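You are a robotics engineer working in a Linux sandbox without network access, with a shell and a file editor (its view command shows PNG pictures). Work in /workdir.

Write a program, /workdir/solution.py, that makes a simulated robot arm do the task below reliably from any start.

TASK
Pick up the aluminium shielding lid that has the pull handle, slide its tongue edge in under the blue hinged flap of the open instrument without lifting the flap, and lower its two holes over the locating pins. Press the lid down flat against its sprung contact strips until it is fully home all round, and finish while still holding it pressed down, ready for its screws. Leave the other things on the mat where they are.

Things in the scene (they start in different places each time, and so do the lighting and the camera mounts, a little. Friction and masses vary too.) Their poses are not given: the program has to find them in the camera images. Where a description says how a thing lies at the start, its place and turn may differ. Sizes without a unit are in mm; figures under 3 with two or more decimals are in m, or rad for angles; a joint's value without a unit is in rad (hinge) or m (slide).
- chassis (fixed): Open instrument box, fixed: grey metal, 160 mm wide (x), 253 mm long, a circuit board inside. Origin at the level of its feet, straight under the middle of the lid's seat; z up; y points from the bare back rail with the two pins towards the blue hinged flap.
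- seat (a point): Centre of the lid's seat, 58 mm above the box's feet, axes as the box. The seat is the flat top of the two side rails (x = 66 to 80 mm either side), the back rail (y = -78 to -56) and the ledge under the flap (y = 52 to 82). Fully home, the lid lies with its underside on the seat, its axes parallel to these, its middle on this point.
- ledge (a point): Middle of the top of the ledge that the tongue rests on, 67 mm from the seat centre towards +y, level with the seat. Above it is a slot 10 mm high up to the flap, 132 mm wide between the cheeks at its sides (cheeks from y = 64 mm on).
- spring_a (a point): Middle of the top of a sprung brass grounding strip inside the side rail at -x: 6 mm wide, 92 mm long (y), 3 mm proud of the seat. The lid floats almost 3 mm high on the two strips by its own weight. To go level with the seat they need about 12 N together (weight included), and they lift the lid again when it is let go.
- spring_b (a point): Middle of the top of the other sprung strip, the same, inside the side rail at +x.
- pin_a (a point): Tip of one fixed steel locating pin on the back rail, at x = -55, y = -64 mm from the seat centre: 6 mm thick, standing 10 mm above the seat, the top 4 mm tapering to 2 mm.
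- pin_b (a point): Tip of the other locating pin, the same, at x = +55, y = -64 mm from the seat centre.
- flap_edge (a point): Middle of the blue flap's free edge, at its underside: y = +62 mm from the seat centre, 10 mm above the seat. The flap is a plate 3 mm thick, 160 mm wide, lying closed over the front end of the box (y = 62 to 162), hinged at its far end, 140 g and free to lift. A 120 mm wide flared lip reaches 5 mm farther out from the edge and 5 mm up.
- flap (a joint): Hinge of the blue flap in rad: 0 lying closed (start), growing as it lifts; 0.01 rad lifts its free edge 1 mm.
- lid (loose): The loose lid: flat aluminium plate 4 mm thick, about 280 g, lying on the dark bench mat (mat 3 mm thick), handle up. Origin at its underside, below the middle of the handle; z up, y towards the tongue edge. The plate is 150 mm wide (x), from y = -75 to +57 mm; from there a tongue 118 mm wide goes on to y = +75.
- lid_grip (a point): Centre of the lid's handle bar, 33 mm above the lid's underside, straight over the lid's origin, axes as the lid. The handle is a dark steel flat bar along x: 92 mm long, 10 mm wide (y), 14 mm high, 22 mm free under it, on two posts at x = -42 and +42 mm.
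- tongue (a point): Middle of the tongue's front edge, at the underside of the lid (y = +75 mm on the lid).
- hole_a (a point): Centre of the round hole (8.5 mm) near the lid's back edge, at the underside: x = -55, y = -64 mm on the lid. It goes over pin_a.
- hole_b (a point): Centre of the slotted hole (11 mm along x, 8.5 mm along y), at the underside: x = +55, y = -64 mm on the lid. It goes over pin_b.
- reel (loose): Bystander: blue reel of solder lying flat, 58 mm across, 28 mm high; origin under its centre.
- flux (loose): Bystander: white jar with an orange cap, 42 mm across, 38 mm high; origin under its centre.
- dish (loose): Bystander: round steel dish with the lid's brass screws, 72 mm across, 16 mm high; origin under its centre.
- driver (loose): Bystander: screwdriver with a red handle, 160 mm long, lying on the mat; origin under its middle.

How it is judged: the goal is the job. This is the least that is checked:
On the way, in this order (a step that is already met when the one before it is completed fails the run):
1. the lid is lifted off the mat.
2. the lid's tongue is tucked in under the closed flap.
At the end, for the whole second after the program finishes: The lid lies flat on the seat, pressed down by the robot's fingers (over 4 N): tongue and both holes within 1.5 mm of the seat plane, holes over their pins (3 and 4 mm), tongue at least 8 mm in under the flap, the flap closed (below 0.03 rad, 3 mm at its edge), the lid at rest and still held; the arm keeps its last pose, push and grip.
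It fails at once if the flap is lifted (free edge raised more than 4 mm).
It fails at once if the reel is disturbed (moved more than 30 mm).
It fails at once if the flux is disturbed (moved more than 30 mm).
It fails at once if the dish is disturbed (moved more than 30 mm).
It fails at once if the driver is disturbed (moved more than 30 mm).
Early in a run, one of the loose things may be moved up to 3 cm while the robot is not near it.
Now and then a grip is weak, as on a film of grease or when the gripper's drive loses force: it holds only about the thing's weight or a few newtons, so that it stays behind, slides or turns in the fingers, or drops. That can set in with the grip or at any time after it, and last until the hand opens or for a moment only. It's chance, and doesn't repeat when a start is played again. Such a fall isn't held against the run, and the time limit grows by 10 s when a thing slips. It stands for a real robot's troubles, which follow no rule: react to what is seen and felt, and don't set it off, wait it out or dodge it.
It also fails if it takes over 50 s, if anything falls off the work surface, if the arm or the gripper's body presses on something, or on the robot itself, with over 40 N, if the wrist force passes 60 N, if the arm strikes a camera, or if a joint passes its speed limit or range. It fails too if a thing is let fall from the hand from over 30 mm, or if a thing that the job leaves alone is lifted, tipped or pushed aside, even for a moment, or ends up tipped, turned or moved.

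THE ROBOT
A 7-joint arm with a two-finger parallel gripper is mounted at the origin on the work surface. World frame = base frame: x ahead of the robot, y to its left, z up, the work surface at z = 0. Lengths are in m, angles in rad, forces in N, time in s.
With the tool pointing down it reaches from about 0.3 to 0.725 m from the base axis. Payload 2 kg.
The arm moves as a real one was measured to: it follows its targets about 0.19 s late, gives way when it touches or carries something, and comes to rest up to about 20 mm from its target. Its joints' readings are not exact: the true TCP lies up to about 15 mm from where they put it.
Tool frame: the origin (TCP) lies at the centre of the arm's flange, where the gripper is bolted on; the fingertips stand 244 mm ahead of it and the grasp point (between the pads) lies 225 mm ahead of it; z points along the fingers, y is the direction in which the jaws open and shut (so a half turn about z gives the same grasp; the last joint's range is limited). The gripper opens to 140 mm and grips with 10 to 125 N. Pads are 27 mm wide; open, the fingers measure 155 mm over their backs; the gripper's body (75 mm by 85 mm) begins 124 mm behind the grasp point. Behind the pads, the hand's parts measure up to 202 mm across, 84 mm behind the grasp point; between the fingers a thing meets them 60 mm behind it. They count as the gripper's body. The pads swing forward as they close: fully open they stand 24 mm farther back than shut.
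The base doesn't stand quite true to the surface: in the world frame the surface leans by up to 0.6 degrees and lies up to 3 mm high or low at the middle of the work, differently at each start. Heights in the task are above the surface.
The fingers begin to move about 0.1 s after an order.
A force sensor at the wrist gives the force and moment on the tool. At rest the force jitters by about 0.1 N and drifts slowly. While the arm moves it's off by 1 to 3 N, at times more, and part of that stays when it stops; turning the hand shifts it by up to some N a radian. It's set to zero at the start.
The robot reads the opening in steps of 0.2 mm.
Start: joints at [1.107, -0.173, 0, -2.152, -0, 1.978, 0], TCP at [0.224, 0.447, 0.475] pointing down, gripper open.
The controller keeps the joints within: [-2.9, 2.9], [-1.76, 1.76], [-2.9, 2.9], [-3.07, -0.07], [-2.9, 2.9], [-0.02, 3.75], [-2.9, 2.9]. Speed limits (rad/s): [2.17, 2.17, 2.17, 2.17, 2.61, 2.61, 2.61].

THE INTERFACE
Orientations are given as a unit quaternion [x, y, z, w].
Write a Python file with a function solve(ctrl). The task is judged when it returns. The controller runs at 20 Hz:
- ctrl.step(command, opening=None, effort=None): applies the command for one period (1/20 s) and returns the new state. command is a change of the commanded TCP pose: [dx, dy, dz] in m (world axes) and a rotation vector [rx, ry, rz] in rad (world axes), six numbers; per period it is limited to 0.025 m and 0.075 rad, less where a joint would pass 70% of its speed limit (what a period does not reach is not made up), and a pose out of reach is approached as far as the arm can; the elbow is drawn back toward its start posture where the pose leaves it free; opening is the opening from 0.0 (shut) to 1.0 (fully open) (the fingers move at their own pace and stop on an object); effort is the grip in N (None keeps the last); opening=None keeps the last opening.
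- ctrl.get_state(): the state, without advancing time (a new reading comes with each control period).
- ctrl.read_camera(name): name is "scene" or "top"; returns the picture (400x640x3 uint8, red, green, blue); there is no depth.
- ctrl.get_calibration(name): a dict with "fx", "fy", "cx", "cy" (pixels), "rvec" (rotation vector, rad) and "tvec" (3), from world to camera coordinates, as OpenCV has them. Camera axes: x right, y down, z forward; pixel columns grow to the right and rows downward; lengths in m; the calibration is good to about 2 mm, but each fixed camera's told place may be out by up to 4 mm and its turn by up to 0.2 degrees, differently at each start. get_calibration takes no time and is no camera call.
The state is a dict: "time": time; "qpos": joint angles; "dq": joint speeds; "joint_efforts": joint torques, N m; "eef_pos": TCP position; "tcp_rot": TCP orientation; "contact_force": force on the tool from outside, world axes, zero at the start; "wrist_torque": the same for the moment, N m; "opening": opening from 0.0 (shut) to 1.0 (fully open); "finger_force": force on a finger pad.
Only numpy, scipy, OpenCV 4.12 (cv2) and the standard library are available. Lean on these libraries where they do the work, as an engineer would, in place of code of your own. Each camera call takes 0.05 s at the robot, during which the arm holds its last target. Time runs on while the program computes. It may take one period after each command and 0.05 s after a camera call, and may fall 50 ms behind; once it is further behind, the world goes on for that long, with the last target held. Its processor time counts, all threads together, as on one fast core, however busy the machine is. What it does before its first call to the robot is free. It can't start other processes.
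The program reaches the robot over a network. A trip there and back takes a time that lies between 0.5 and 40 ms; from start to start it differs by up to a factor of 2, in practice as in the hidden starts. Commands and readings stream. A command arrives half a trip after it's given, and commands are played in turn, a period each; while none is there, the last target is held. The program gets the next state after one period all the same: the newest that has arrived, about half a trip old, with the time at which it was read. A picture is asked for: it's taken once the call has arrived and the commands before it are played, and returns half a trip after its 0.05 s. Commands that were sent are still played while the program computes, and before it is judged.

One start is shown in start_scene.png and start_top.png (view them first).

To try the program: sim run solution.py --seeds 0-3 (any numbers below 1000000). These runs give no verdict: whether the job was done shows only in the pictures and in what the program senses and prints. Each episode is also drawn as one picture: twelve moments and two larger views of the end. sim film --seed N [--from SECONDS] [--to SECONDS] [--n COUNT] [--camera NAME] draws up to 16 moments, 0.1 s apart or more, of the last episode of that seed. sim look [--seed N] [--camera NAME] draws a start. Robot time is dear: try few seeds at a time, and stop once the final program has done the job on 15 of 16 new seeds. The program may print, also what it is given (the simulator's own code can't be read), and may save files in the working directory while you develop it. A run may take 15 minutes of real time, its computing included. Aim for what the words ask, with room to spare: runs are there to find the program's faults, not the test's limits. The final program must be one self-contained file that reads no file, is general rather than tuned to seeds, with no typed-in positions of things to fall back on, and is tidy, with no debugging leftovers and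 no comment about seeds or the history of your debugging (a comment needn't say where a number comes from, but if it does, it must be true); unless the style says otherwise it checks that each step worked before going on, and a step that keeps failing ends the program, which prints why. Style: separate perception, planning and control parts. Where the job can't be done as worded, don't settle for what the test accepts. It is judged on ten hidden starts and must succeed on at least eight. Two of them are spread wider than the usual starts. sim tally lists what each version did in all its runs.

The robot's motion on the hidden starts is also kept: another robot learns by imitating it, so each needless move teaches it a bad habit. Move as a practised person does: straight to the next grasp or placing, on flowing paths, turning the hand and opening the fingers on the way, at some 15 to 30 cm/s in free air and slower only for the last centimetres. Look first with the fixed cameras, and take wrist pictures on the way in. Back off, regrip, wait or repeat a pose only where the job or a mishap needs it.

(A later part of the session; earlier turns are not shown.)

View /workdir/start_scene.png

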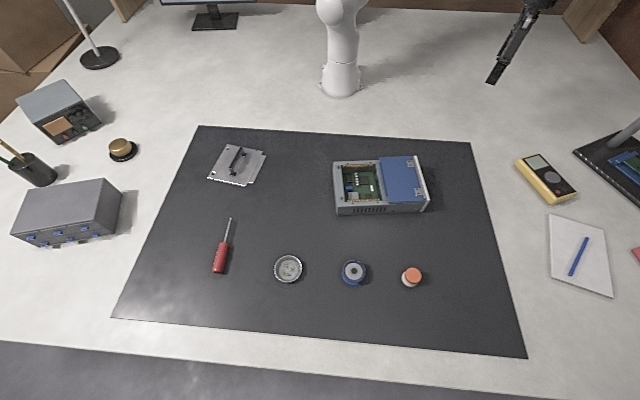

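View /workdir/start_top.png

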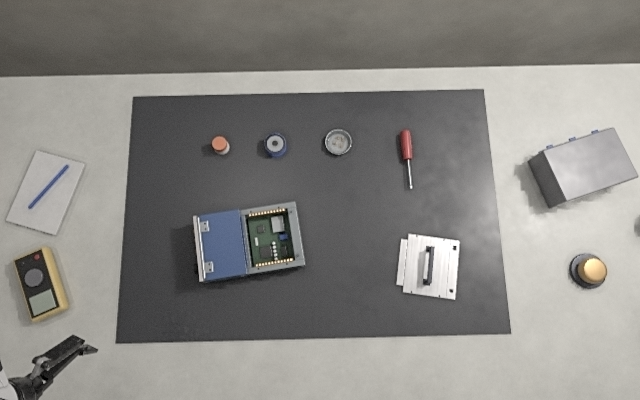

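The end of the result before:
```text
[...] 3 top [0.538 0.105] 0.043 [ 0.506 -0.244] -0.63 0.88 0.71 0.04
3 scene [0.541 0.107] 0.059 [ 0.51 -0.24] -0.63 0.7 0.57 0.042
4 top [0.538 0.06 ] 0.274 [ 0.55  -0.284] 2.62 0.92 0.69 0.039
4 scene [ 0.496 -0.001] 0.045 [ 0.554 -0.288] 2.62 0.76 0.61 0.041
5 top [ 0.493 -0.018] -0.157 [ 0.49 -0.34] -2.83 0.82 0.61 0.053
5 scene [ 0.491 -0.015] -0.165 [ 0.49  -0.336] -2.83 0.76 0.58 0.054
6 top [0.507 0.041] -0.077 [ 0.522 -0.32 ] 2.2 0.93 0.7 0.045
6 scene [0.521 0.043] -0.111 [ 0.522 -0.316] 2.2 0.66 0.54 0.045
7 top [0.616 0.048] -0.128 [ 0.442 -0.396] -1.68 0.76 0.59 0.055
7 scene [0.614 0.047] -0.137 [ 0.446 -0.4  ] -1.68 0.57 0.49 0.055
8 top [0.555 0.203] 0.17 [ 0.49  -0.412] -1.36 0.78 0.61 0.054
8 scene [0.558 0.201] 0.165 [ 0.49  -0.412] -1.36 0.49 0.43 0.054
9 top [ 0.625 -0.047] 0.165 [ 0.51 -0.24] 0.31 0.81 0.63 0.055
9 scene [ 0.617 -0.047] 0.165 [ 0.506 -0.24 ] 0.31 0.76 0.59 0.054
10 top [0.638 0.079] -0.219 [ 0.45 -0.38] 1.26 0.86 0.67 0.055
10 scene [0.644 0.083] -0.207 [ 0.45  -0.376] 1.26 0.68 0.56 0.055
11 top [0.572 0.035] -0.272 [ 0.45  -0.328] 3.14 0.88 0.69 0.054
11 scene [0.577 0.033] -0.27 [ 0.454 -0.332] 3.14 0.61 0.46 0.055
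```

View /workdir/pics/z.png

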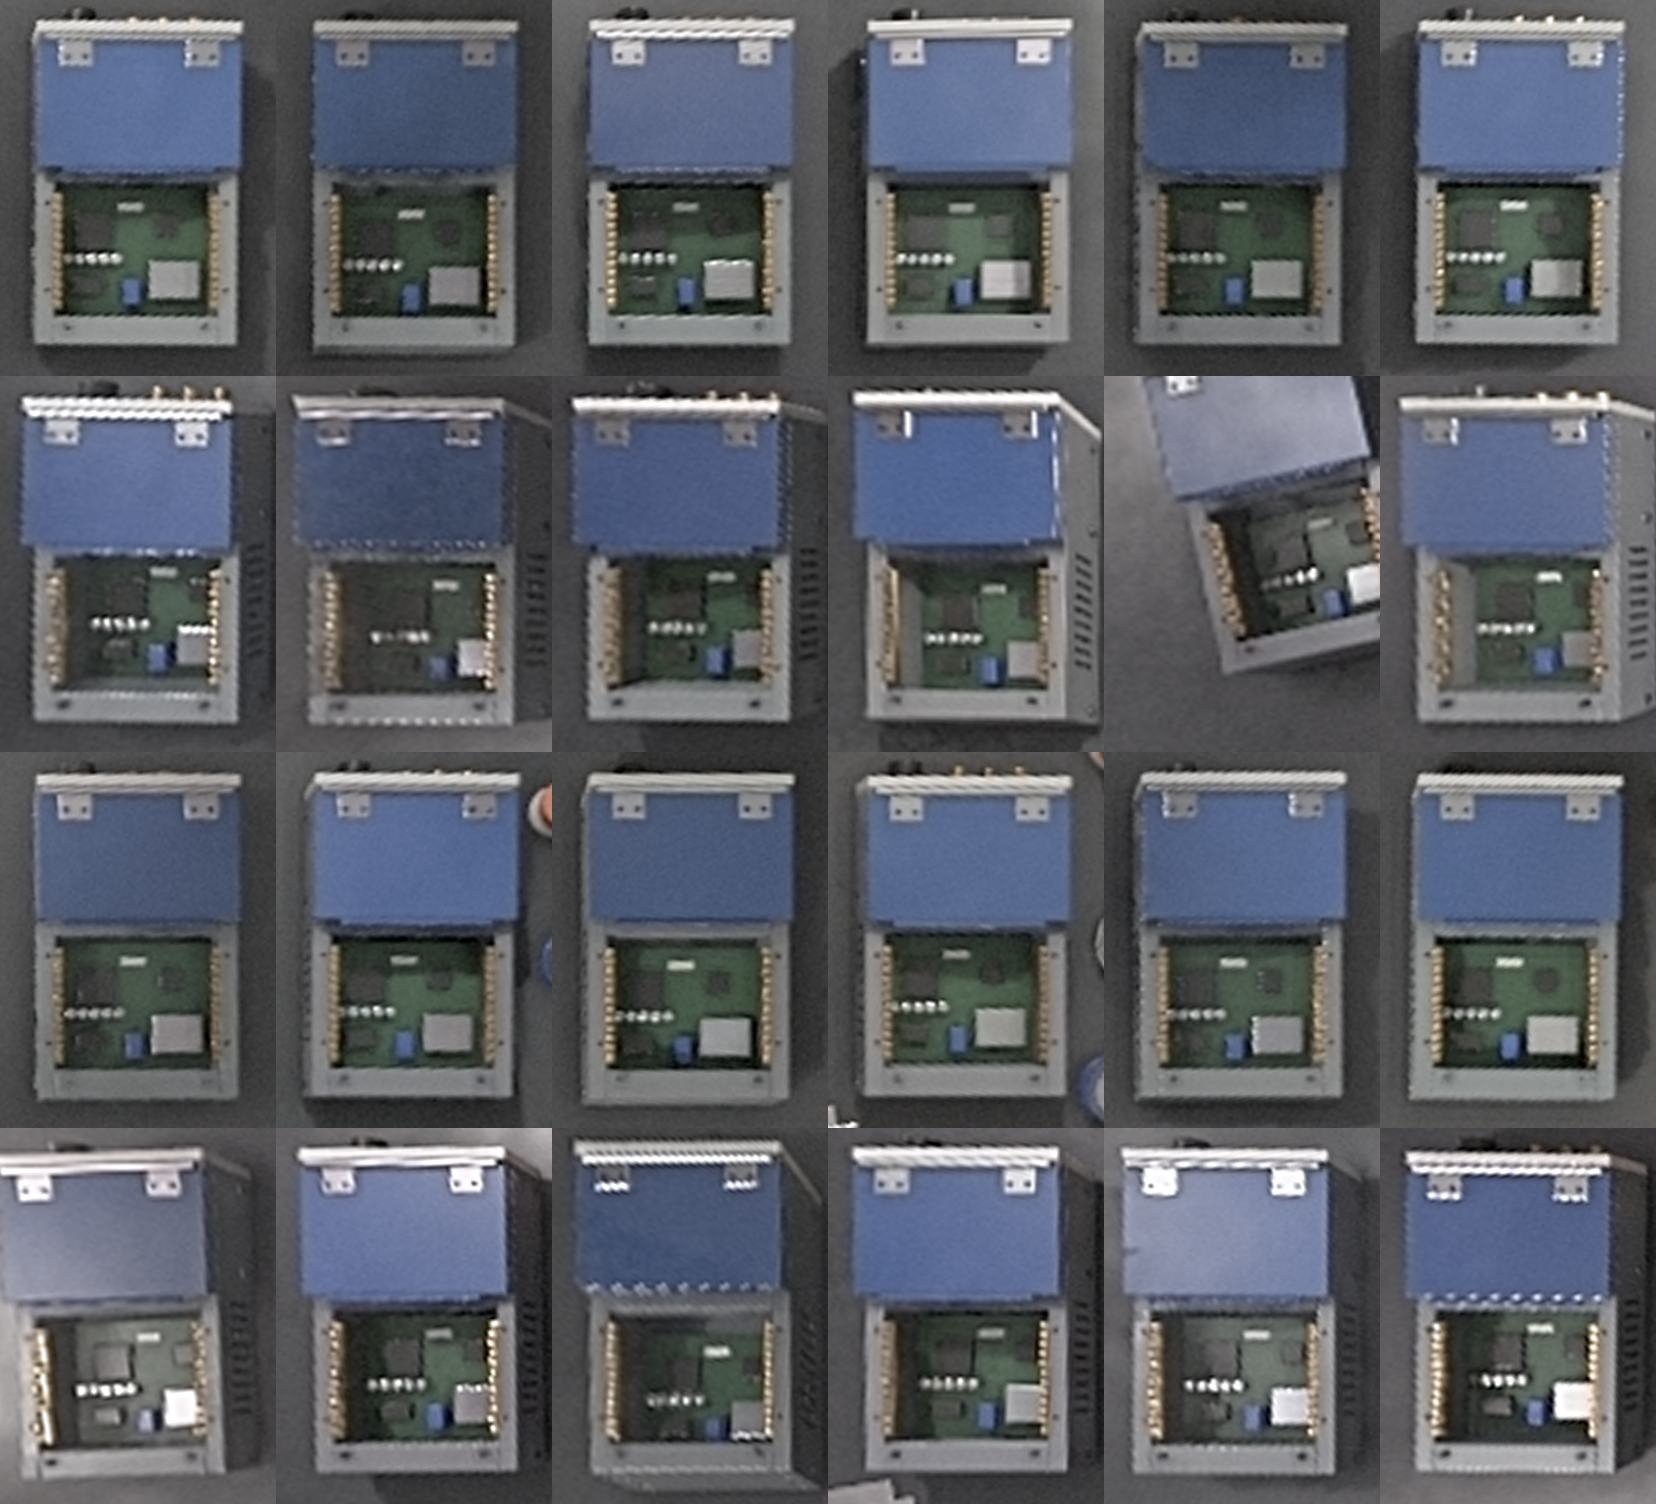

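```bash
cd /workdir; cat per0.py > e1.py; cat >> e1.py <<'E'
import pickle,os
def solve(ctrl):
    log=[];shots=[]
    cal={n:ctrl.get_calibration(n) for n in("top","scene")}
    def tcp(s):
        T=np.eye(4);T[:3,:3]=Rot.from_quat(s['tcp_rot']).as_matrix();T[:3,3]=s['eef_pos'];return T
    S=dict(s=ctrl.get_state());S['c']=tcp(S['s'])
    def shot(tag): shots.append((tag,{n:ctrl.read_camera(n) for n in cal},ctrl.get_state()))
    def send(T,tag,**k):
        d=np.r_[T[:3,3]-S['c'][:3,3],Rot.from_matrix(T[:3,:3]@S['c'][:3,:3].T).as_rotvec()]
        S['s']=ctrl.step(d,**k);S['c']=T.copy();log.append((tag,T.copy(),S['s']))
    def move(T,dur,tag,hold=0,stop=None,**k):
        A=S['c'].copy();rv=Rot.from_matrix(T[:3,:3]@A[:3,:3].T).as_rotvec();n=int(dur*20)
        for i in range(1,n+1):
            u=i/n
            if not stop:u=u*u*(3-2*u)
            M=pose(A[:3,3]+u*(T[:3,3]-A[:3,3]),rv*u);M[:3,:3]=M[:3,:3]@A[:3,:3];send(M,tag,**k)
            if stop and stop(S['s']):break
        for i in range(int(hold*20)):send(S['c'],tag+'h',**k)
    shot('start');cam=Cam(cal['top']);im=shots[0][1]['top']
    B=coarse_box(cam,im);L=coarse_lid(cam,im)[0]
    G=pose((0,0,.258),(np.pi,0,0))
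    move(pose((0,0,.05))@L@G,3.5,'app',1,opening=.4,effort=80);shot('above')
    e=L@G;err=(pose((0,0,.05))@e)[:3,3]-S['s']['eef_pos'];f0=S['s']['contact_force'][2]
    move(pose(err)@e@pose((0,0,-.012)),.6,'dn')
    move(pose(err)@e@pose((0,0,.04)),2.5,'touch',.5,stop=lambda s:s['contact_force'][2]-f0>8);shot('touch')
    move(pose((0,0,.006))@S['c'],.3,'up',.3)
    move(S['c'],.05,'close',1,opening=0);shot('closed')
    move(pose((0,0,.11))@S['c'],1,'lift',.5);shot('lift')
    H=B@pose((0,.05,.03),(-.15,0,0))@pose((0,-.075,0))@G
    move(H,2.5,'carry',1);shot('hover')
    for ax in range(3):
        for d in (.002,.002,.002,-.002,-.002,-.002):
            move(pose(np.eye(3)[ax]*d)@S['c'],.1,'st%d'%ax,.4)
    shot('hover2')
    H=pose(H[:3,3]-S['s']['eef_pos'])@S['c'];move(H,.5,'fix',.5);shot('hover3')
    f0=S['s']['contact_force'][2]
    move(pose((0,0,-.07))@H,4,'t2',.7,stop=lambda s:s['contact_force'][2]-f0>10);shot('t2')
    pickle.dump((cal,log,shots,B,L),open("data/e1_%d.pkl"%len([f for f in os.listdir('data') if f[:2]=='e1']),'wb'))
E
sim run e1.py --seeds 3-3; cat > pl.py <<'E'
import pickle,sys,numpy as np
from scipy.spatial.transform import Rotation as Rot
np.set_printoptions(precision=1,suppress=True,linewidth=200,floatmode='fixed')
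cal,log,shots,B,L=pickle.load(open(sys.argv[1],'rb'))
for i,(tag,T,s) in enumerate(log):
    if i%int(sys.argv[2])==0:
        print("%.2f"%s['time'],tag,T[:3,3]*1e3,(s['eef_pos']-T[:3,3])*1e3,np.degrees((Rot.from_quat(s['tcp_rot'])*Rot.from_matrix(T[:3,:3]).inv()).as_rotvec()),s['contact_force'],s['wrist_torque']*10,"%.1f %.0f"%(s['opening']*140,s['finger_force']))
E
python3 pl.py data/e1_0.pkl 3
```

```text
seed 3: ran (30.54 s)
  peaks (forces smoothed over 0.04 s; joint_speed as a share of its limit): {'wrist_N': 10.15, 'joint_speed': 0.27}
seed 3 drawn, picture: /workdir/pics/film_13_3.png
1 run
0.18 app [223.9 447.0 473.2] [-0.2  0.4  0.1] [-0.0 -0.0  0.1] [ 0.1 -0.2  0.1] [0.0 0.0 0.0] 140.0 0
0.33 app [226.4 440.9 471.7] [-2.7  6.5  1.5] [-0.0  0.0  0.9] [-0.0 -0.0 -0.0] [ 0.1 -0.1 -0.0] 121.8 0
0.48 app [231.7 428.0 468.7] [-6.9 18.2  3.0] [-0.2  0.1  2.6] [-0.3 -0.1  0.2] [0.6 0.4 0.0] 84.4 0
0.63 app [239.4 409.1 464.3] [-9.1 31.2  2.7] [-0.6  0.5  4.5] [-0.5  0.6  0.2] [1.2 0.3 0.1] 56.1 0
0.78 app [249.4 384.7 458.6] [-9.6 41.4  3.0] [-1.0  1.0  5.8] [-0.6  0.8 -1.0] [ 1.1 -0.1  0.1] 56.1 0
0.93 app [261.3 355.5 451.7] [-10.1  48.8   5.0] [-0.9  1.4  6.8] [-0.2  0.3 -0.3] [ 0.9 -0.3  0.1] 56.1 0
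1.08 app [274.9 322.2 443.9] [-11.0  54.3   7.3] [-0.8  1.7  7.6] [-0.2 -0.1 -1.1] [ 0.8 -0.1  0.1] 56.1 0
1.23 app [289.9 285.4 435.3] [-11.8  58.3   9.1] [-0.7  1.7  8.3] [-0.4  0.7  0.3] [ 0.7 -0.2  0.0] 56.1 0
1.38 app [306.1 245.8 426.0] [-12.6  60.9  10.3] [-0.6  1.7  8.9] [-0.4 -0.2  0.4] [ 0.5 -0.2  0.0] 56.1 0
1.53 app [323.1 204.0 416.1] [-13.4  62.4  11.2] [-0.5  1.8  9.3] [-0.3 -0.8 -0.4] [ 0.4 -0.1 -0.0] 56.1 0
1.68 app [340.8 160.7 406.0] [-14.4  62.7  11.9] [-0.4  1.7  9.7] [1.0 0.0 0.2] [ 0.3 -0.0  0.0] 56.1 0
1.83 app [358.8 116.5 395.6] [-15.8  62.2  12.5] [-0.1  1.6  9.9] [-0.1 -1.3 -0.1] [ 0.2 -0.0 -0.0] 56.1 0
1.98 app [377.0  72.1 385.2] [-17.6  61.0  13.0] [ 0.2  1.4 10.0] [ 0.7 -0.4 -0.5] [ 0.0 -0.1  0.0] 56.1 0
2.13 app [394.9  28.1 374.9] [-21.8  58.9  15.4] [0.7 0.9 9.9] [-0.4 -1.1  0.1] [-0.4  0.4 -0.0] 56.1 0
2.28 app [412.4 -14.8 364.8] [-26.3  57.1  17.1] [1.2 0.3 9.6] [ 0.9 -0.5  0.3] [-0.7  0.2 -0.1] 56.1 0
2.43 app [429.2 -55.9 355.1] [-31.4  55.9  15.1] [ 1.5 -0.1  9.1] [-0.1 -1.0  0.5] [-0.5  1.1 -0.1] 56.1 0
2.58 app [445.0 -94.7 346.0] [-33.3  53.9  14.5] [ 1.0 -0.4  8.8] [ 0.3 -1.0 -1.6] [-0.7  0.9 -0.0] 56.1 0
2.73 app [ 459.6 -130.4  337.7] [-32.9  51.3  14.6] [ 0.6 -0.5  7.9] [ 0.7 -0.5  0.0] [-0.4  1.0 -0.1] 56.1 0
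2.88 app [ 472.7 -162.4  330.2] [-30.9  48.3  14.2] [ 0.5 -0.4  6.6] [-0.1 -1.4 -0.6] [-0.3  0.9 -0.1] 56.1 0
3.03 app [ 484.0 -190.0  323.7] [-28.0  44.2  12.9] [ 0.4 -0.3  5.3] [-0.2 -1.2 -0.7] [-0.2  0.8 -0.1] 56.1 0
3.18 app [ 493.2 -212.7  318.4] [-24.6  38.1  10.9] [ 0.2 -0.1  4.2] [-0.2 -0.8 -0.7] [-0.1  0.7 -0.1] 56.1 0
3.33 app [ 500.1 -229.6  314.4] [-21.1  29.5   8.5] [0.0 0.0 3.0] [ 0.4 -1.9 -0.6] [-0.2  0.7 -0.1] 56.1 0
3.48 app [ 504.5 -240.3  311.9] [-16.9  20.0   5.6] [-0.3  0.1  1.8] [ 0.2 -1.1 -0.1] [-0.2  0.7 -0.2] 56.1 0
3.63 app [ 506.0 -244.0  311.0] [-11.8  10.5   2.2] [-0.6  0.1  0.8] [ 0.2 -1.7 -1.1] [-0.2  0.7 -0.1] 56.1 0
3.78 apph [ 506.0 -244.0  311.0] [-7.6  3.9 -0.8] [-0.7  0.2  0.2] [ 0.1 -1.4 -0.2] [-0.1  0.7 -0.1] 56.1 0
3.93 apph [ 506.0 -244.0  311.0] [-5.8  2.7 -1.9] [-0.6  0.2  0.2] [ 0.0 -0.7 -0.4] [ 0.4  0.9 -0.0] 56.1 0
4.08 apph [ 506.0 -244.0  311.0] [-4.9  3.1 -2.0] [-0.5  0.1  0.2] [-0.4 -0.7 -0.2] [ 0.5  0.9 -0.1] 56.1 0
4.23 apph [ 506.0 -244.0  311.0] [-4.6  3.1 -2.3] [-0.3 -0.0  0.3] [-0.2 -0.9 -0.1] [ 0.4  1.0 -0.1] 56.1 0
4.38 apph [ 506.0 -244.0  311.0] [-4.4  2.9 -2.7] [-0.1 -0.1  0.2] [-0.5 -1.2 -0.2] [ 0.2  1.1 -0.1] 56.1 0
4.53 apph [ 506.0 -244.0  311.0] [-4.2  2.7 -3.0] [ 0.1 -0.1  0.2] [-0.8 -1.1 -0.1] [ 0.2  1.1 -0.1] 56.1 0
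4.82 dn [ 506.1 -244.1  310.3] [-4.0  2.6 -2.7] [ 0.4 -0.3  0.2] [-0.6 -0.7 -0.1] [ 0.2  1.1 -0.0] 56.1 0
4.97 dn [ 507.1 -244.7  302.0] [-4.9  3.1  5.5] [ 0.5 -0.3  0.2] [-0.7 -0.8 -0.2] [ 0.1  1.3 -0.1] 56.1 0
5.12 dn [ 508.5 -245.7  289.3] [-6.4  4.2 16.1] [ 0.6 -0.2  0.2] [ 0.1 -1.0  0.3] [0.2 1.2 0.0] 56.1 0
5.27 dn [ 509.8 -246.5  278.7] [-6.8  4.2 18.2] [0.6 0.0 0.2] [ 0.2 -0.9 -0.3] [ 0.1  1.0 -0.1] 56.1 0
5.42 touch [ 510.1 -246.7  275.1] [-5.9  3.6  9.1] [0.4 0.3 0.2] [ 0.0 -1.0 -0.4] [-0.1  0.8 -0.1] 56.1 0
5.57 touch [ 510.1 -246.7  272.0] [-5.2  3.3  2.8] [0.4 0.5 0.2] [ 0.3 -0.8 -0.6] [ 0.1  0.8 -0.0] 56.1 0
5.72 touch [ 510.1 -246.7  268.9] [-4.9  3.2  2.3] [0.4 0.5 0.2] [ 0.1 -0.7 -0.1] [0.1 0.8 0.0] 56.1 0
5.87 touch [ 510.1 -246.7  265.7] [-4.7  3.0  4.0] [0.5 0.3 0.2] [ 0.2 -0.9 -0.2] [-0.0  0.8  0.0] 56.1 0
6.02 touch [ 510.1 -246.7  262.6] [-4.5  2.8  4.9] [0.6 0.2 0.1] [-0.1 -0.7 -0.4] [ 0.1  0.9 -0.0] 56.1 0
6.17 touch [ 510.1 -246.7  259.5] [-4.2  2.7  5.0] [0.7 0.2 0.1] [-0.1 -0.7  0.1] [0.1 0.8 0.0] 56.1 0
6.32 touch [ 510.1 -246.7  256.4] [-4.0  2.6  4.8] [0.7 0.2 0.2] [-0.0 -0.8 -0.2] [-0.1  0.9 -0.1] 56.1 0
6.47 touch [ 510.1 -246.7  253.3] [-3.9  2.4  4.7] [0.7 0.2 0.2] [ 0.0 -0.9 -0.1] [ 0.0  0.9 -0.1] 56.1 0
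6.62 touch [ 510.1 -246.7  250.1] [-3.7  2.2  4.8] [0.7 0.2 0.3] [ 0.1 -0.6  0.3] [-0.0  0.9 -0.0] 56.1 0
6.77 touch [ 510.1 -246.7  247.0] [-3.6  2.1  5.7] [0.7 0.2 0.4] [-0.8 -0.2  4.2] [ 0.2  4.2 -0.3] 56.1 2
6.92 touch [ 510.1 -246.7  243.9] [-3.6  1.9  8.8] [0.7 0.2 0.5] [-1.9  0.3  7.2] [ 2.4  8.3 -0.6] 56.1 4
7.07 touchh [ 510.1 -246.7  242.9] [-3.6  1.7  9.8] [0.7 0.2 0.6] [-2.4  0.1  9.0] [ 2.2  9.5 -0.7] 56.1 4
7.22 touchh [ 510.1 -246.7  242.9] [-3.5  1.5  9.8] [0.7 0.1 0.6] [-2.3  0.1  9.2] [ 2.4 10.0 -0.7] 56.1 5
7.37 touchh [ 510.1 -246.7  242.9] [-3.4  1.4  9.8] [0.7 0.1 0.7] [-2.4  0.4  9.6] [ 2.4 10.1 -0.7] 56.1 5
7.66 up [ 510.1 -246.7  243.3] [-3.3  1.4  9.3] [0.7 0.1 0.7] [-2.4  0.2  9.5] [ 2.5 10.1 -0.7] 56.1 5
7.81 up [ 510.1 -246.7  247.3] [-3.3  1.3  5.3] [0.7 0.1 0.7] [-2.5  0.1  8.7] [ 2.2  9.5 -0.7] 56.1 4
7.96 uph [ 510.1 -246.7  248.9] [-3.1  1.3  3.9] [0.6 0.1 0.7] [-1.9 -0.2  6.4] [ 1.8  7.7 -0.6] 56.1 3
8.11 uph [ 510.1 -246.7  248.9] [-3.1  1.3  3.9] [0.6 0.1 0.7] [-1.7 -0.1  6.4] [ 1.9  7.6 -0.5] 56.1 3
8.26 close [ 510.1 -246.7  248.9] [-3.0  1.3  3.9] [0.6 0.1 0.7] [-2.1  0.0  6.4] [ 1.8  7.6 -0.5] 56.1 3
8.41 closeh [ 510.1 -246.7  248.9] [-2.9 -0.5  5.3] [0.3 0.1 0.8] [-2.0 -2.7  8.4] [-5.9  8.8 -0.8] 37.8 5
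8.56 closeh [ 510.1 -246.7  248.9] [-1.2  0.1  6.8] [ 0.3 -0.2  0.8] [ 3.2 -0.3 -0.9] [ 4.2 -6.2  1.4] 7.3 81
8.71 closeh [ 510.1 -246.7  248.9] [-1.2  0.2  6.6] [ 0.3 -0.2  0.8] [-0.7 -0.7  6.4] [0.6 5.0 0.2] 7.3 82
8.86 closeh [ 510.1 -246.7  248.9] [-1.3 -0.0  6.6] [ 0.3 -0.2  0.8] [-1.5 -0.4  8.0] [1.7 7.9 0.5] 7.3 82
9.01 closeh [ 510.1 -246.7  248.9] [-1.3 -0.1  6.6] [ 0.4 -0.3  0.8] [-1.6 -0.2  7.9] [1.4 7.8 0.2] 7.3 82
9.16 closeh [ 510.1 -246.7  248.9] [-1.3 -0.2  6.6] [ 0.4 -0.3  0.9] [-1.4 -0.1  7.9] [1.4 7.8 0.0] 7.3 82
9.44 lift [ 510.1 -246.7  249.7] [-1.3 -0.2  5.8] [ 0.4 -0.3  0.9] [-1.5 -0.2  7.9] [1.3 7.7 0.0] 7.3 82
9.59 lift [ 510.1 -246.7  260.3] [-1.3 -0.2 -4.8] [ 0.4 -0.3  0.9] [-1.4 -0.5  6.0] [ 0.8  6.5 -0.0] 7.3 82
9.74 lift [ 510.1 -246.7  279.9] [ -1.2  -0.2 -24.1] [ 0.3 -0.3  0.9] [-0.2 -0.9 -2.0] [-1.1  2.6 -0.1] 7.3 81
9.89 lift [ 510.1 -246.7  303.9] [ -0.6   0.0 -45.3] [ 0.4 -0.3  0.9] [-0.1 -1.0 -4.8] [ 0.4  1.9 -0.1] 7.3 81
10.04 lift [ 510.1 -246.7  327.9] [  1.2  -0.1 -53.4] [ 0.5 -0.2  0.9] [-0.2 -0.1 -4.9] [ 0.5  1.7 -0.1] 7.3 81
10.19 lift [ 510.1 -246.7  347.4] [  2.6  -0.6 -46.4] [ 0.5 -0.4  1.0] [ 0.1 -0.7 -3.6] [ 0.2  1.4 -0.1] 7.3 81
10.34 lift [ 510.1 -246.7  358.1] [  2.2  -0.7 -31.2] [ 0.6 -0.7  1.0] [-0.4 -1.3 -2.8] [ 0.1  1.6 -0.1] 7.3 81
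10.49 lifth [ 510.1 -246.7  358.9] [  1.0  -0.3 -15.4] [ 0.5 -0.8  1.0] [-0.8 -1.1 -1.7] [ 0.3  1.9 -0.0] 7.3 81
10.64 lifth [ 510.1 -246.7  358.9] [  0.1   0.0 -10.8] [ 0.6 -0.9  1.0] [-0.3 -0.9 -3.0] [ 0.4  2.0 -0.0] 7.3 81
10.79 lifth [ 510.1 -246.7  358.9] [ -0.1   0.1 -11.0] [ 0.6 -0.7  1.0] [-0.1 -0.8 -3.4] [ 0.2  2.0 -0.0] 7.3 81
11.08 carry [ 510.1 -246.2  358.9] [ -0.1  -0.3 -11.1] [ 0.6 -0.7  0.9] [ 0.2 -0.9 -3.6] [ 0.2  1.9 -0.0] 7.3 81
11.23 carry [ 510.6 -240.0  358.8] [ -0.5  -6.3 -11.1] [ 0.7 -0.8  0.3] [-0.2 -1.4 -3.4] [-0.2  2.1 -0.1] 7.3 81
11.38 carry [ 511.6 -227.2  358.8] [ -0.3 -16.6 -11.1] [ 1.0 -0.8 -0.6] [-0.3 -1.3 -3.2] [-0.5  2.2 -0.2] 7.3 81
11.53 carry [ 513.0 -208.6  358.7] [  1.7 -27.3 -11.3] [ 1.3 -0.7 -1.6] [-0.6 -1.4 -3.0] [-0.6  1.8 -0.2] 7.3 81
11.68 carry [ 514.8 -185.3  358.6] [  3.8 -36.5 -12.7] [ 1.6 -0.5 -2.4] [-0.0 -1.8 -3.6] [-0.8  1.5 -0.1] 7.3 81
11.83 carry [ 517.0 -158.2  358.5] [  5.0 -42.1 -13.5] [ 2.0 -0.2 -3.0] [-0.1 -1.6 -4.0] [-0.5  1.4 -0.1] 7.3 81
11.98 carry [ 519.3 -128.3  358.4] [  5.5 -44.8 -12.9] [ 2.2  0.1 -3.5] [ 0.2 -0.9 -4.0] [ 0.2  1.1 -0.0] 7.3 81
12.13 carry [521.8 -96.5 358.2] [  5.4 -46.0 -12.0] [ 2.3  0.3 -3.8] [ 0.6 -1.0 -3.0] [ 0.6  1.0 -0.0] 7.3 81
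12.28 carry [524.3 -63.7 358.1] [  4.9 -46.5 -11.3] [ 2.4  0.5 -4.0] [-0.5 -0.9 -2.5] [ 1.0  0.9 -0.0] 7.3 81
12.43 carry [526.9 -30.9 357.9] [  4.3 -45.9 -11.1] [ 2.4  0.5 -4.0] [-0.2 -0.8 -3.7] [1.4 0.9 0.0] 7.3 81
12.58 carry [529.3   0.9 357.8] [  3.8 -44.2 -11.0] [ 2.4  0.5 -3.9] [ 0.1 -0.8 -3.9] [ 2.0  0.8 -0.0] 7.3 81
12.73 carry [531.7  30.9 357.7] [  3.0 -41.3 -10.8] [ 2.3  0.4 -3.6] [ 0.7 -0.3 -3.5] [ 2.5  0.5 -0.0] 7.3 81
12.88 carry [533.8  57.9 357.6] [  0.6 -37.4 -10.6] [ 2.3  0.2 -3.2] [ 0.5 -0.5 -3.7] [3.0 0.9 0.0] 7.3 81
13.03 carry [535.6  81.2 357.5] [ -3.0 -32.7 -10.3] [ 2.1 -0.0 -2.7] [ 0.4 -0.5 -3.1] [3.5 1.1 0.0] 7.3 81
13.18 carry [537.0  99.8 357.4] [ -6.7 -27.2  -9.6] [ 2.0 -0.2 -2.0] [-0.1 -0.4 -3.6] [3.8 1.7 0.0] 7.3 81
13.33 carry [538.0 112.6 357.3] [ -8.6 -20.7  -7.9] [ 1.8 -0.3 -1.2] [-0.5 -0.5 -2.9] [4.1 1.9 0.1] 7.3 81
13.48 carry [538.5 118.9 357.3] [ -8.3 -12.6  -7.3] [ 1.6 -0.3 -0.2] [ 0.6 -0.3 -3.1] [4.4 1.6 0.0] 7.3 81
13.63 carryh [538.6 119.3 357.3] [-7.2 -4.2 -7.8] [ 1.5 -0.2  0.7] [ 0.4 -0.1 -3.4] [4.5 1.6 0.1] 7.3 81
13.78 carryh [538.6 119.3 357.3] [-6.5 -1.2 -8.4] [ 1.5 -0.1  1.0] [-0.3 -0.7 -3.1] [4.2 1.7 0.0] 7.3 81
13.93 carryh [538.6 119.3 357.3] [-6.0 -1.8 -8.6] [ 1.5 -0.1  0.9] [-0.1 -0.6 -3.2] [3.7 1.6 0.0] 7.3 81
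14.08 carryh [538.6 119.3 357.3] [-5.7 -2.6 -8.6] [ 1.4 -0.1  0.8] [-0.2 -0.4 -3.2] [ 3.7  1.6 -0.0] 7.3 81
14.23 carryh [538.6 119.3 357.3] [-5.7 -2.6 -8.6] [ 1.3 -0.1  0.8] [ 0.1 -0.3 -3.3] [3.9 1.6 0.0] 7.3 81
14.38 carryh [538.6 119.3 357.3] [-5.7 -2.4 -8.7] [ 1.3 -0.1  0.8] [ 0.0 -0.4 -3.3] [3.8 1.7 0.0] 7.3 81
14.53 carryh [538.6 119.3 357.3] [-5.6 -2.3 -8.7] [ 1.2 -0.1  0.8] [-0.2 -0.4 -3.3] [4.0 1.7 0.0] 7.3 81
14.82 st0h [540.6 119.3 357.3] [-7.6 -2.3 -8.7] [ 1.2 -0.1  0.8] [-0.6 -0.4 -3.4] [ 3.9  2.0 -0.0] 7.3 81
14.97 st0h [540.6 119.3 357.3] [-6.7 -2.4 -8.4] [ 1.2 -0.2  0.8] [-0.4 -0.3 -3.3] [ 4.0  1.7 -0.0] 7.3 81
15.12 st0h [540.6 119.3 357.3] [-5.9 -2.5 -8.4] [ 1.1 -0.2  0.8] [-0.1 -0.8 -3.4] [ 3.9  1.7 -0.0] 7.3 81
15.27 st0 [542.6 119.3 357.3] [-7.7 -2.4 -8.6] [ 1.1 -0.2  0.8] [-0.3 -0.7 -3.3] [ 3.9  1.8 -0.1] 7.3 81
15.42 st0h [542.6 119.3 357.3] [-7.1 -2.4 -8.5] [ 1.1 -0.2  0.7] [ 0.0 -0.6 -3.3] [4.0 1.8 0.1] 7.3 81
15.57 st0h [542.6 119.3 357.3] [-6.1 -2.4 -8.4] [ 1.1 -0.2  0.7] [ 0.1 -0.9 -3.4] [ 3.9  1.6 -0.0] 7.3 81
15.72 st0 [543.6 119.3 357.3] [-6.8 -2.4 -8.6] [ 1.0 -0.2  0.7] [ 0.3 -0.8 -3.4] [ 4.0  1.7 -0.0] 7.3 81
15.87 st0h [544.6 119.3 357.3] [-7.4 -2.3 -8.6] [ 1.0 -0.2  0.7] [ 0.1 -0.7 -3.4] [ 3.9  2.0 -0.1] 7.3 81
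16.02 st0h [544.6 119.3 357.3] [-6.4 -2.3 -8.5] [ 1.0 -0.3  0.7] [ 0.1 -1.0 -3.2] [4.0 1.6 0.0] 7.3 81
16.17 st0h [544.6 119.3 357.3] [-5.8 -2.4 -8.6] [ 0.9 -0.3  0.7] [ 0.2 -0.8 -3.3] [4.0 1.7 0.0] 7.3 81
16.32 st0h [542.6 119.3 357.3] [-3.7 -2.3 -8.7] [ 0.9 -0.3  0.7] [ 0.0 -0.8 -3.1] [4.0 1.7 0.0] 7.3 81
16.47 st0h [542.6 119.3 357.3] [-3.9 -2.0 -8.8] [ 0.9 -0.2  0.7] [-0.1 -0.8 -3.1] [ 4.0  1.8 -0.0] 7.3 81
16.62 st0h [542.6 119.3 357.3] [-3.9 -1.9 -8.8] [ 0.8 -0.2  0.7] [-0.1 -0.8 -3.2] [ 4.1  1.8 -0.1] 7.3 81
16.77 st0 [540.6 119.3 357.3] [-1.9 -1.9 -8.8] [ 0.8 -0.3  0.7] [-0.1 -0.8 -3.2] [ 4.1  1.7 -0.0] 7.3 81
16.92 st0h [540.6 119.3 357.3] [-2.0 -1.8 -8.9] [ 0.8 -0.2  0.7] [-0.3 -0.7 -3.2] [ 4.1  1.8 -0.0] 7.3 81
17.07 st0h [540.6 119.3 357.3] [-2.0 -1.6 -8.9] [ 0.8 -0.2  0.7] [-0.2 -0.6 -3.3] [ 4.2  1.8 -0.0] 7.3 81
17.22 st0 [539.6 119.3 357.3] [-1.0 -1.5 -8.9] [ 0.7 -0.2  0.7] [-0.0 -0.6 -3.1] [ 4.1  1.7 -0.0] 7.3 81
17.37 st0h [538.6 119.3 357.3] [-0.1 -1.5 -8.9] [ 0.7 -0.2  0.7] [-0.1 -0.7 -3.1] [4.2 1.7 0.0] 7.3 81
17.52 st0h [538.6 119.3 357.3] [-0.2 -1.3 -9.0] [ 0.7 -0.2  0.8] [-0.0 -0.4 -3.3] [ 4.2  1.8 -0.0] 7.3 81
17.67 st0h [538.6 119.3 357.3] [-0.2 -1.2 -9.0] [ 0.7 -0.2  0.8] [ 0.0 -0.6 -3.2] [4.2 1.8 0.0] 7.3 81
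17.82 st1h [538.6 121.3 357.3] [-0.2 -3.1 -9.0] [ 0.6 -0.2  0.8] [ 0.0 -0.5 -3.1] [ 4.0  1.7 -0.1] 7.3 81
17.97 st1h [538.6 121.3 357.3] [-0.5 -2.1 -9.0] [ 0.6 -0.2  0.9] [ 0.1 -0.6 -3.0] [ 4.4  1.7 -0.0] 7.3 81
18.12 st1h [538.6 121.3 357.3] [-0.7 -1.3 -9.0] [ 0.6 -0.2  1.0] [-0.1 -0.7 -3.1] [4.3 1.7 0.0] 7.3 81
18.27 st1 [538.6 123.3 357.3] [-0.7 -3.3 -9.0] [ 0.6 -0.2  1.0] [ 0.3 -0.8 -3.0] [ 4.2  1.7 -0.0] 7.3 81
18.42 st1h [538.6 123.3 357.3] [-0.8 -2.8 -9.0] [ 0.6 -0.2  1.0] [ 0.2 -1.0 -3.1] [ 4.1  1.7 -0.1] 7.3 81
18.57 st1h [538.6 123.3 357.3] [-1.0 -1.8 -9.0] [ 0.6 -0.2  1.1] [ 0.5 -0.8 -3.1] [ 4.3  1.7 -0.0] 7.3 81
18.72 st1 [538.6 124.3 357.3] [-1.1 -2.5 -9.0] [ 0.6 -0.2  1.2] [ 0.3 -0.8 -3.3] [4.3 1.7 0.0] 7.3 81
18.87 st1h [538.6 125.3 357.3] [-1.1 -3.4 -9.1] [ 0.6 -0.2  1.2] [ 0.3 -1.0 -3.3] [3.9 1.6 0.0] 7.3 81
19.02 st1h [538.6 125.3 357.3] [-1.4 -2.3 -9.1] [ 0.5 -0.2  1.3] [ 0.1 -0.6 -3.4] [4.3 1.8 0.0] 7.3 81
19.17 st1h [538.6 125.3 357.3] [-1.5 -1.8 -9.1] [ 0.5 -0.2  1.3] [ 0.3 -0.8 -3.3] [ 4.4  1.8 -0.1] 7.3 81
19.32 st1h [538.6 123.3 357.3] [-1.4  0.0 -9.1] [ 0.5 -0.2  1.3] [ 0.3 -0.8 -3.1] [ 4.5  1.8 -0.0] 7.3 81
19.47 st1h [538.6 123.3 357.3] [-1.2 -1.2 -9.1] [ 0.5 -0.2  1.2] [ 0.2 -0.7 -3.2] [ 4.2  1.8 -0.0] 7.3 81
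19.62 st1h [538.6 123.3 357.3] [-1.0 -2.0 -9.1] [ 0.5 -0.2  1.1] [ 0.2 -0.9 -3.3] [ 4.1  1.7 -0.1] 7.3 81
19.77 st1 [538.6 121.3 357.3] [-1.0  0.0 -9.1] [ 0.5 -0.2  1.1] [ 0.3 -0.8 -3.2] [ 4.3  1.8 -0.0] 7.3 81
19.92 st1h [538.6 121.3 357.3] [-0.9 -0.5 -9.1] [ 0.5 -0.2  1.0] [ 0.1 -0.7 -3.1] [ 4.4  1.7 -0.0] 7.3 81
20.07 st1h [538.6 121.3 357.3] [-0.6 -1.5 -9.1] [ 0.5 -0.2  0.9] [ 0.0 -0.4 -3.3] [ 4.2  1.7 -0.0] 7.3 81
20.22 st1 [538.6 120.3 357.3] [-0.6 -0.7 -9.1] [ 0.5 -0.2  0.9] [-0.0 -0.6 -3.2] [ 4.3  1.7 -0.0] 7.3 81
20.37 st1h [538.6 119.3 357.3] [-0.6  0.1 -9.1] [ 0.4 -0.2  0.9] [-0.1 -0.3 -3.2] [4.7 1.7 0.0] 7.3 81
20.52 st1h [538.6 119.3 357.3] [-0.3 -0.9 -9.1] [ 0.4 -0.2  0.8] [ 0.0 -0.5 -3.4] [ 4.3  1.8 -0.0] 7.3 81
20.67 st1h [538.6 119.3 357.3] [-0.2 -1.4 -9.1] [ 0.4 -0.2  0.7] [ 0.1 -0.7 -3.3] [4.2 1.7 0.1] 7.3 81
20.82 st2h [538.6 119.3 359.3] [ -0.2  -1.3 -11.1] [ 0.4 -0.2  0.7] [ 0.2 -0.4 -3.2] [ 4.3  1.8 -0.1] 7.3 81
20.97 st2h [538.6 119.3 359.3] [ -0.3  -1.2 -11.1] [ 0.4 -0.2  0.7] [ 0.2 -0.4 -3.4] [4.4 1.8 0.0] 7.3 81
21.12 st2h [538.6 119.3 359.3] [ -0.3  -1.2 -11.1] [ 0.4 -0.2  0.8] [ 0.3 -0.6 -3.4] [4.3 1.7 0.0] 7.3 81
21.27 st2 [538.6 119.3 361.3] [ -0.3  -1.2 -13.1] [ 0.4 -0.2  0.7] [ 0.2 -0.4 -3.7] [ 4.4  1.7 -0.0] 7.3 81
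21.42 st2h [538.6 119.3 361.3] [ -0.3  -1.2 -13.1] [ 0.4 -0.2  0.7] [ 0.3 -0.6 -3.4] [ 4.3  1.7 -0.0] 7.3 81
21.57 st2h [538.6 119.3 361.3] [ -0.4  -1.2 -13.2] [ 0.4 -0.2  0.7] [ 0.4 -0.7 -3.3] [4.4 1.7 0.0] 7.3 81
21.72 st2 [538.6 119.3 362.3] [ -0.4  -1.2 -14.2] [ 0.4 -0.2  0.7] [ 0.4 -0.7 -3.2] [4.4 1.6 0.0] 7.3 81
21.87 st2h [538.6 119.3 363.3] [ -0.4  -1.2 -15.1] [ 0.4 -0.1  0.7] [ 0.2 -0.8 -3.5] [ 4.4  1.8 -0.1] 7.3 81
22.02 st2h [538.6 119.3 363.3] [ -0.2  -1.1 -14.7] [ 0.4 -0.1  0.7] [ 0.3 -0.4 -3.5] [4.4 1.6 0.1] 7.3 81
22.17 st2h [538.6 119.3 363.3] [ -0.1  -1.1 -14.5] [ 0.3 -0.1  0.7] [ 0.3 -0.7 -3.5] [4.4 1.7 0.1] 7.3 81
22.32 st2h [538.6 119.3 361.3] [ -0.1  -1.1 -12.4] [ 0.3 -0.1  0.7] [ 0.4 -0.7 -3.3] [4.5 1.7 0.0] 7.3 81
22.47 st2h [538.6 119.3 361.3] [ -0.0  -1.1 -12.4] [ 0.3 -0.1  0.7] [ 0.3 -0.6 -3.3] [ 4.4  1.7 -0.0] 7.3 81
22.62 st2h [538.6 119.3 361.3] [ -0.1  -1.1 -12.4] [ 0.3 -0.1  0.7] [ 0.4 -0.6 -3.3] [4.4 1.6 0.0] 7.3 81
22.77 st2 [538.6 119.3 359.3] [ -0.0  -1.1 -10.4] [ 0.3 -0.1  0.7] [ 0.4 -0.6 -3.4] [4.4 1.7 0.0] 7.3 81
22.92 st2h [538.6 119.3 359.3] [ -0.0  -1.1 -10.4] [ 0.3 -0.1  0.7] [ 0.3 -0.6 -3.3] [4.4 1.6 0.1] 7.3 81
23.07 st2h [538.6 119.3 359.3] [ -0.0  -1.1 -10.4] [ 0.3 -0.1  0.7] [ 0.4 -0.5 -3.3] [4.4 1.7 0.0] 7.3 81
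23.22 st2 [538.6 119.3 358.3] [-0.0 -1.1 -9.4] [ 0.3 -0.1  0.7] [ 0.5 -0.6 -3.4] [ 4.4  1.6 -0.0] 7.3 81
23.37 st2h [538.6 119.3 357.3] [-0.0 -1.1 -8.4] [ 0.3 -0.1  0.7] [ 0.4 -0.6 -3.2] [4.4 1.6 0.0] 7.3 81
23.52 st2h [538.6 119.3 357.3] [-0.0 -1.2 -8.4] [ 0.3 -0.1  0.7] [ 0.5 -0.6 -3.4] [4.4 1.7 0.1] 7.3 81
23.67 st2h [538.6 119.3 357.3] [-0.0 -1.2 -8.4] [ 0.3 -0.1  0.7] [ 0.3 -0.6 -3.4] [4.4 1.7 0.0] 7.3 81
23.96 fix [538.6 119.5 359.1] [ -0.0  -1.4 -10.3] [ 0.3 -0.1  0.7] [ 0.4 -0.6 -3.4] [ 4.4  1.6 -0.0] 7.3 81
24.11 fix [538.6 120.1 362.8] [ -0.1  -1.8 -13.9] [ 0.3 -0.1  0.7] [ 0.4 -0.6 -3.3] [4.4 1.7 0.0] 7.3 81
24.26 fix [538.6 120.4 365.5] [ -0.2  -1.8 -16.6] [ 0.3 -0.1  0.8] [ 0.2 -0.5 -3.5] [4.4 1.7 0.0] 7.3 81
24.41 fixh [538.6 120.5 365.7] [  0.1  -1.3 -16.0] [ 0.3 -0.1  0.8] [ 0.2 -0.3 -3.3] [4.5 1.7 0.0] 7.3 81
24.56 fixh [538.6 120.5 365.7] [  0.5  -1.0 -15.1] [ 0.3 -0.1  0.8] [ 0.3 -0.4 -3.2] [ 4.5  1.6 -0.0] 7.3 81
24.71 fixh [538.6 120.5 365.7] [  0.6  -1.0 -14.9] [ 0.3 -0.1  0.8] [ 0.3 -0.6 -3.3] [4.5 1.8 0.0] 7.3 81
25.00 t2 [538.6 120.5 364.9] [  0.6  -1.0 -14.1] [ 0.3 -0.1  0.8] [ 0.1 -0.7 -3.4] [ 4.5  1.7 -0.0] 7.3 81
25.15 t2 [538.6 120.5 362.2] [  0.6  -1.0 -11.4] [ 0.3 -0.1  0.8] [ 0.4 -0.4 -3.2] [4.4 1.6 0.0] 7.3 81
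25.30 t2 [538.6 120.5 359.6] [ 0.6 -1.1 -8.8] [ 0.3 -0.1  0.8] [ 0.1 -0.4 -3.4] [ 4.5  1.6 -0.0] 7.3 81
25.45 t2 [538.6 120.5 357.0] [ 0.6 -1.1 -6.2] [ 0.3 -0.1  0.8] [ 0.2 -0.5 -3.3] [4.5 1.7 0.0] 7.3 81
25.60 t2 [538.6 120.5 354.4] [ 0.6 -1.1 -3.6] [ 0.3 -0.1  0.8] [ 0.1 -0.6 -3.4] [4.5 1.6 0.0] 7.3 81
25.75 t2 [538.6 120.5 351.7] [ 0.5 -1.2 -1.9] [ 0.2 -0.0  0.8] [ 0.2 -0.3 -3.1] [4.5 1.5 0.1] 7.3 81
25.90 t2 [538.6 120.5 349.1] [ 0.3 -1.2 -1.5] [0.2 0.2 0.8] [ 0.3 -0.8 -2.8] [ 4.4  1.5 -0.1] 7.3 81
26.05 t2 [538.6 120.5 346.5] [ 0.1 -1.3 -1.5] [0.1 0.5 0.8] [ 0.2 -0.7 -3.6] [ 4.5  1.4 -0.0] 7.3 81
26.20 t2 [538.6 120.5 343.9] [-0.0 -1.4 -1.4] [0.1 0.8 0.8] [ 0.3 -0.4 -3.3] [4.6 1.2 0.0] 7.3 81
26.35 t2 [538.6 120.5 341.2] [-0.2 -1.5 -1.1] [0.0 1.0 0.8] [ 0.1 -0.3 -3.2] [4.6 1.1 0.1] 7.3 81
26.50 t2 [538.6 120.5 338.6] [-0.3 -1.5 -0.7] [-0.0  1.2  0.8] [ 0.2 -0.2 -3.2] [4.6 1.0 0.0] 7.3 81
26.65 t2 [538.6 120.5 336.0] [-0.3 -1.6 -0.6] [-0.0  1.2  0.8] [ 0.1 -0.7 -3.3] [4.5 1.0 0.0] 7.3 81
26.80 t2 [538.6 120.5 333.4] [-0.3 -1.6 -0.7] [0.0 1.2 0.8] [ 0.4 -0.8 -3.2] [ 4.5  1.0 -0.0] 7.3 81
26.95 t2 [538.6 120.5 330.7] [-0.2 -1.6 -0.7] [0.1 1.3 0.9] [ 0.5 -0.7 -3.2] [4.6 0.9 0.1] 7.3 81
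27.10 t2 [538.6 120.5 328.1] [-0.2 -1.7 -0.7] [0.1 1.3 0.9] [ 0.2 -0.6 -3.3] [ 4.5  0.9 -0.0] 7.3 81
27.25 t2 [538.6 120.5 325.5] [ 0.0 -1.6  0.3] [0.1 1.2 0.9] [ 0.0 -0.6 -2.0] [4.9 0.6 0.0] 7.3 81
27.40 t2 [538.6 120.5 322.9] [ 0.2 -1.5  2.4] [0.2 1.0 1.0] [-0.1 -0.7 -1.5] [4.7 0.6 0.0] 7.3 81
27.55 t2 [538.6 120.5 320.2] [ 0.2 -1.6  3.9] [0.3 0.9 1.0] [-0.7 -0.7 -0.6] [4.7 0.6 0.0] 7.3 82
27.70 t2 [538.6 120.5 317.6] [ 0.4 -1.6  6.0] [0.3 0.7 1.0] [-0.5 -1.3  0.7] [4.8 0.7 0.0] 7.3 82
27.85 t2 [538.6 120.5 315.0] [ 0.4 -1.6  8.0] [0.4 0.6 1.0] [-0.8 -1.4  1.9] [ 4.7  0.9 -0.0] 7.3 82
28.00 t2 [538.6 120.5 312.4] [ 0.4 -1.7 10.1] [0.5 0.4 1.0] [-0.9 -1.5  3.0] [4.8 1.0 0.0] 7.3 82
28.15 t2 [538.6 120.5 309.7] [ 0.5 -1.8 12.3] [0.5 0.3 1.0] [-1.3 -1.3  4.2] [4.7 1.3 0.1] 7.3 82
28.30 t2 [538.6 120.5 307.1] [ 0.5 -1.9 14.6] [0.6 0.1 1.0] [-1.6 -1.5  5.7] [4.6 2.5 0.2] 7.3 82
28.45 t2h [538.6 120.5 305.4] [ 0.4 -2.1 16.0] [0.6 0.1 1.0] [-1.6 -1.4  7.1] [4.6 3.8 0.2] 7.3 82
28.60 t2h [538.6 120.5 305.4] [ 0.4 -2.1 15.9] [ 0.6 -0.0  1.0] [-1.8 -1.6  8.0] [4.7 4.7 0.2] 7.3 82
28.75 t2h [538.6 120.5 305.4] [ 0.4 -2.1 15.9] [ 0.6 -0.0  1.0] [-1.7 -1.5  7.9] [4.7 4.6 0.1] 7.3 82
28.90 t2h [538.6 120.5 305.4] [ 0.4 -2.1 15.9] [ 0.6 -0.0  1.0] [-1.7 -1.5  8.0] [4.7 4.7 0.2] 7.3 82
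29.05 t2h [538.6 120.5 305.4] [ 0.4 -2.1 15.9] [ 0.6 -0.0  1.0] [-1.9 -1.4  7.7] [4.7 4.6 0.3] 7.3 82
```

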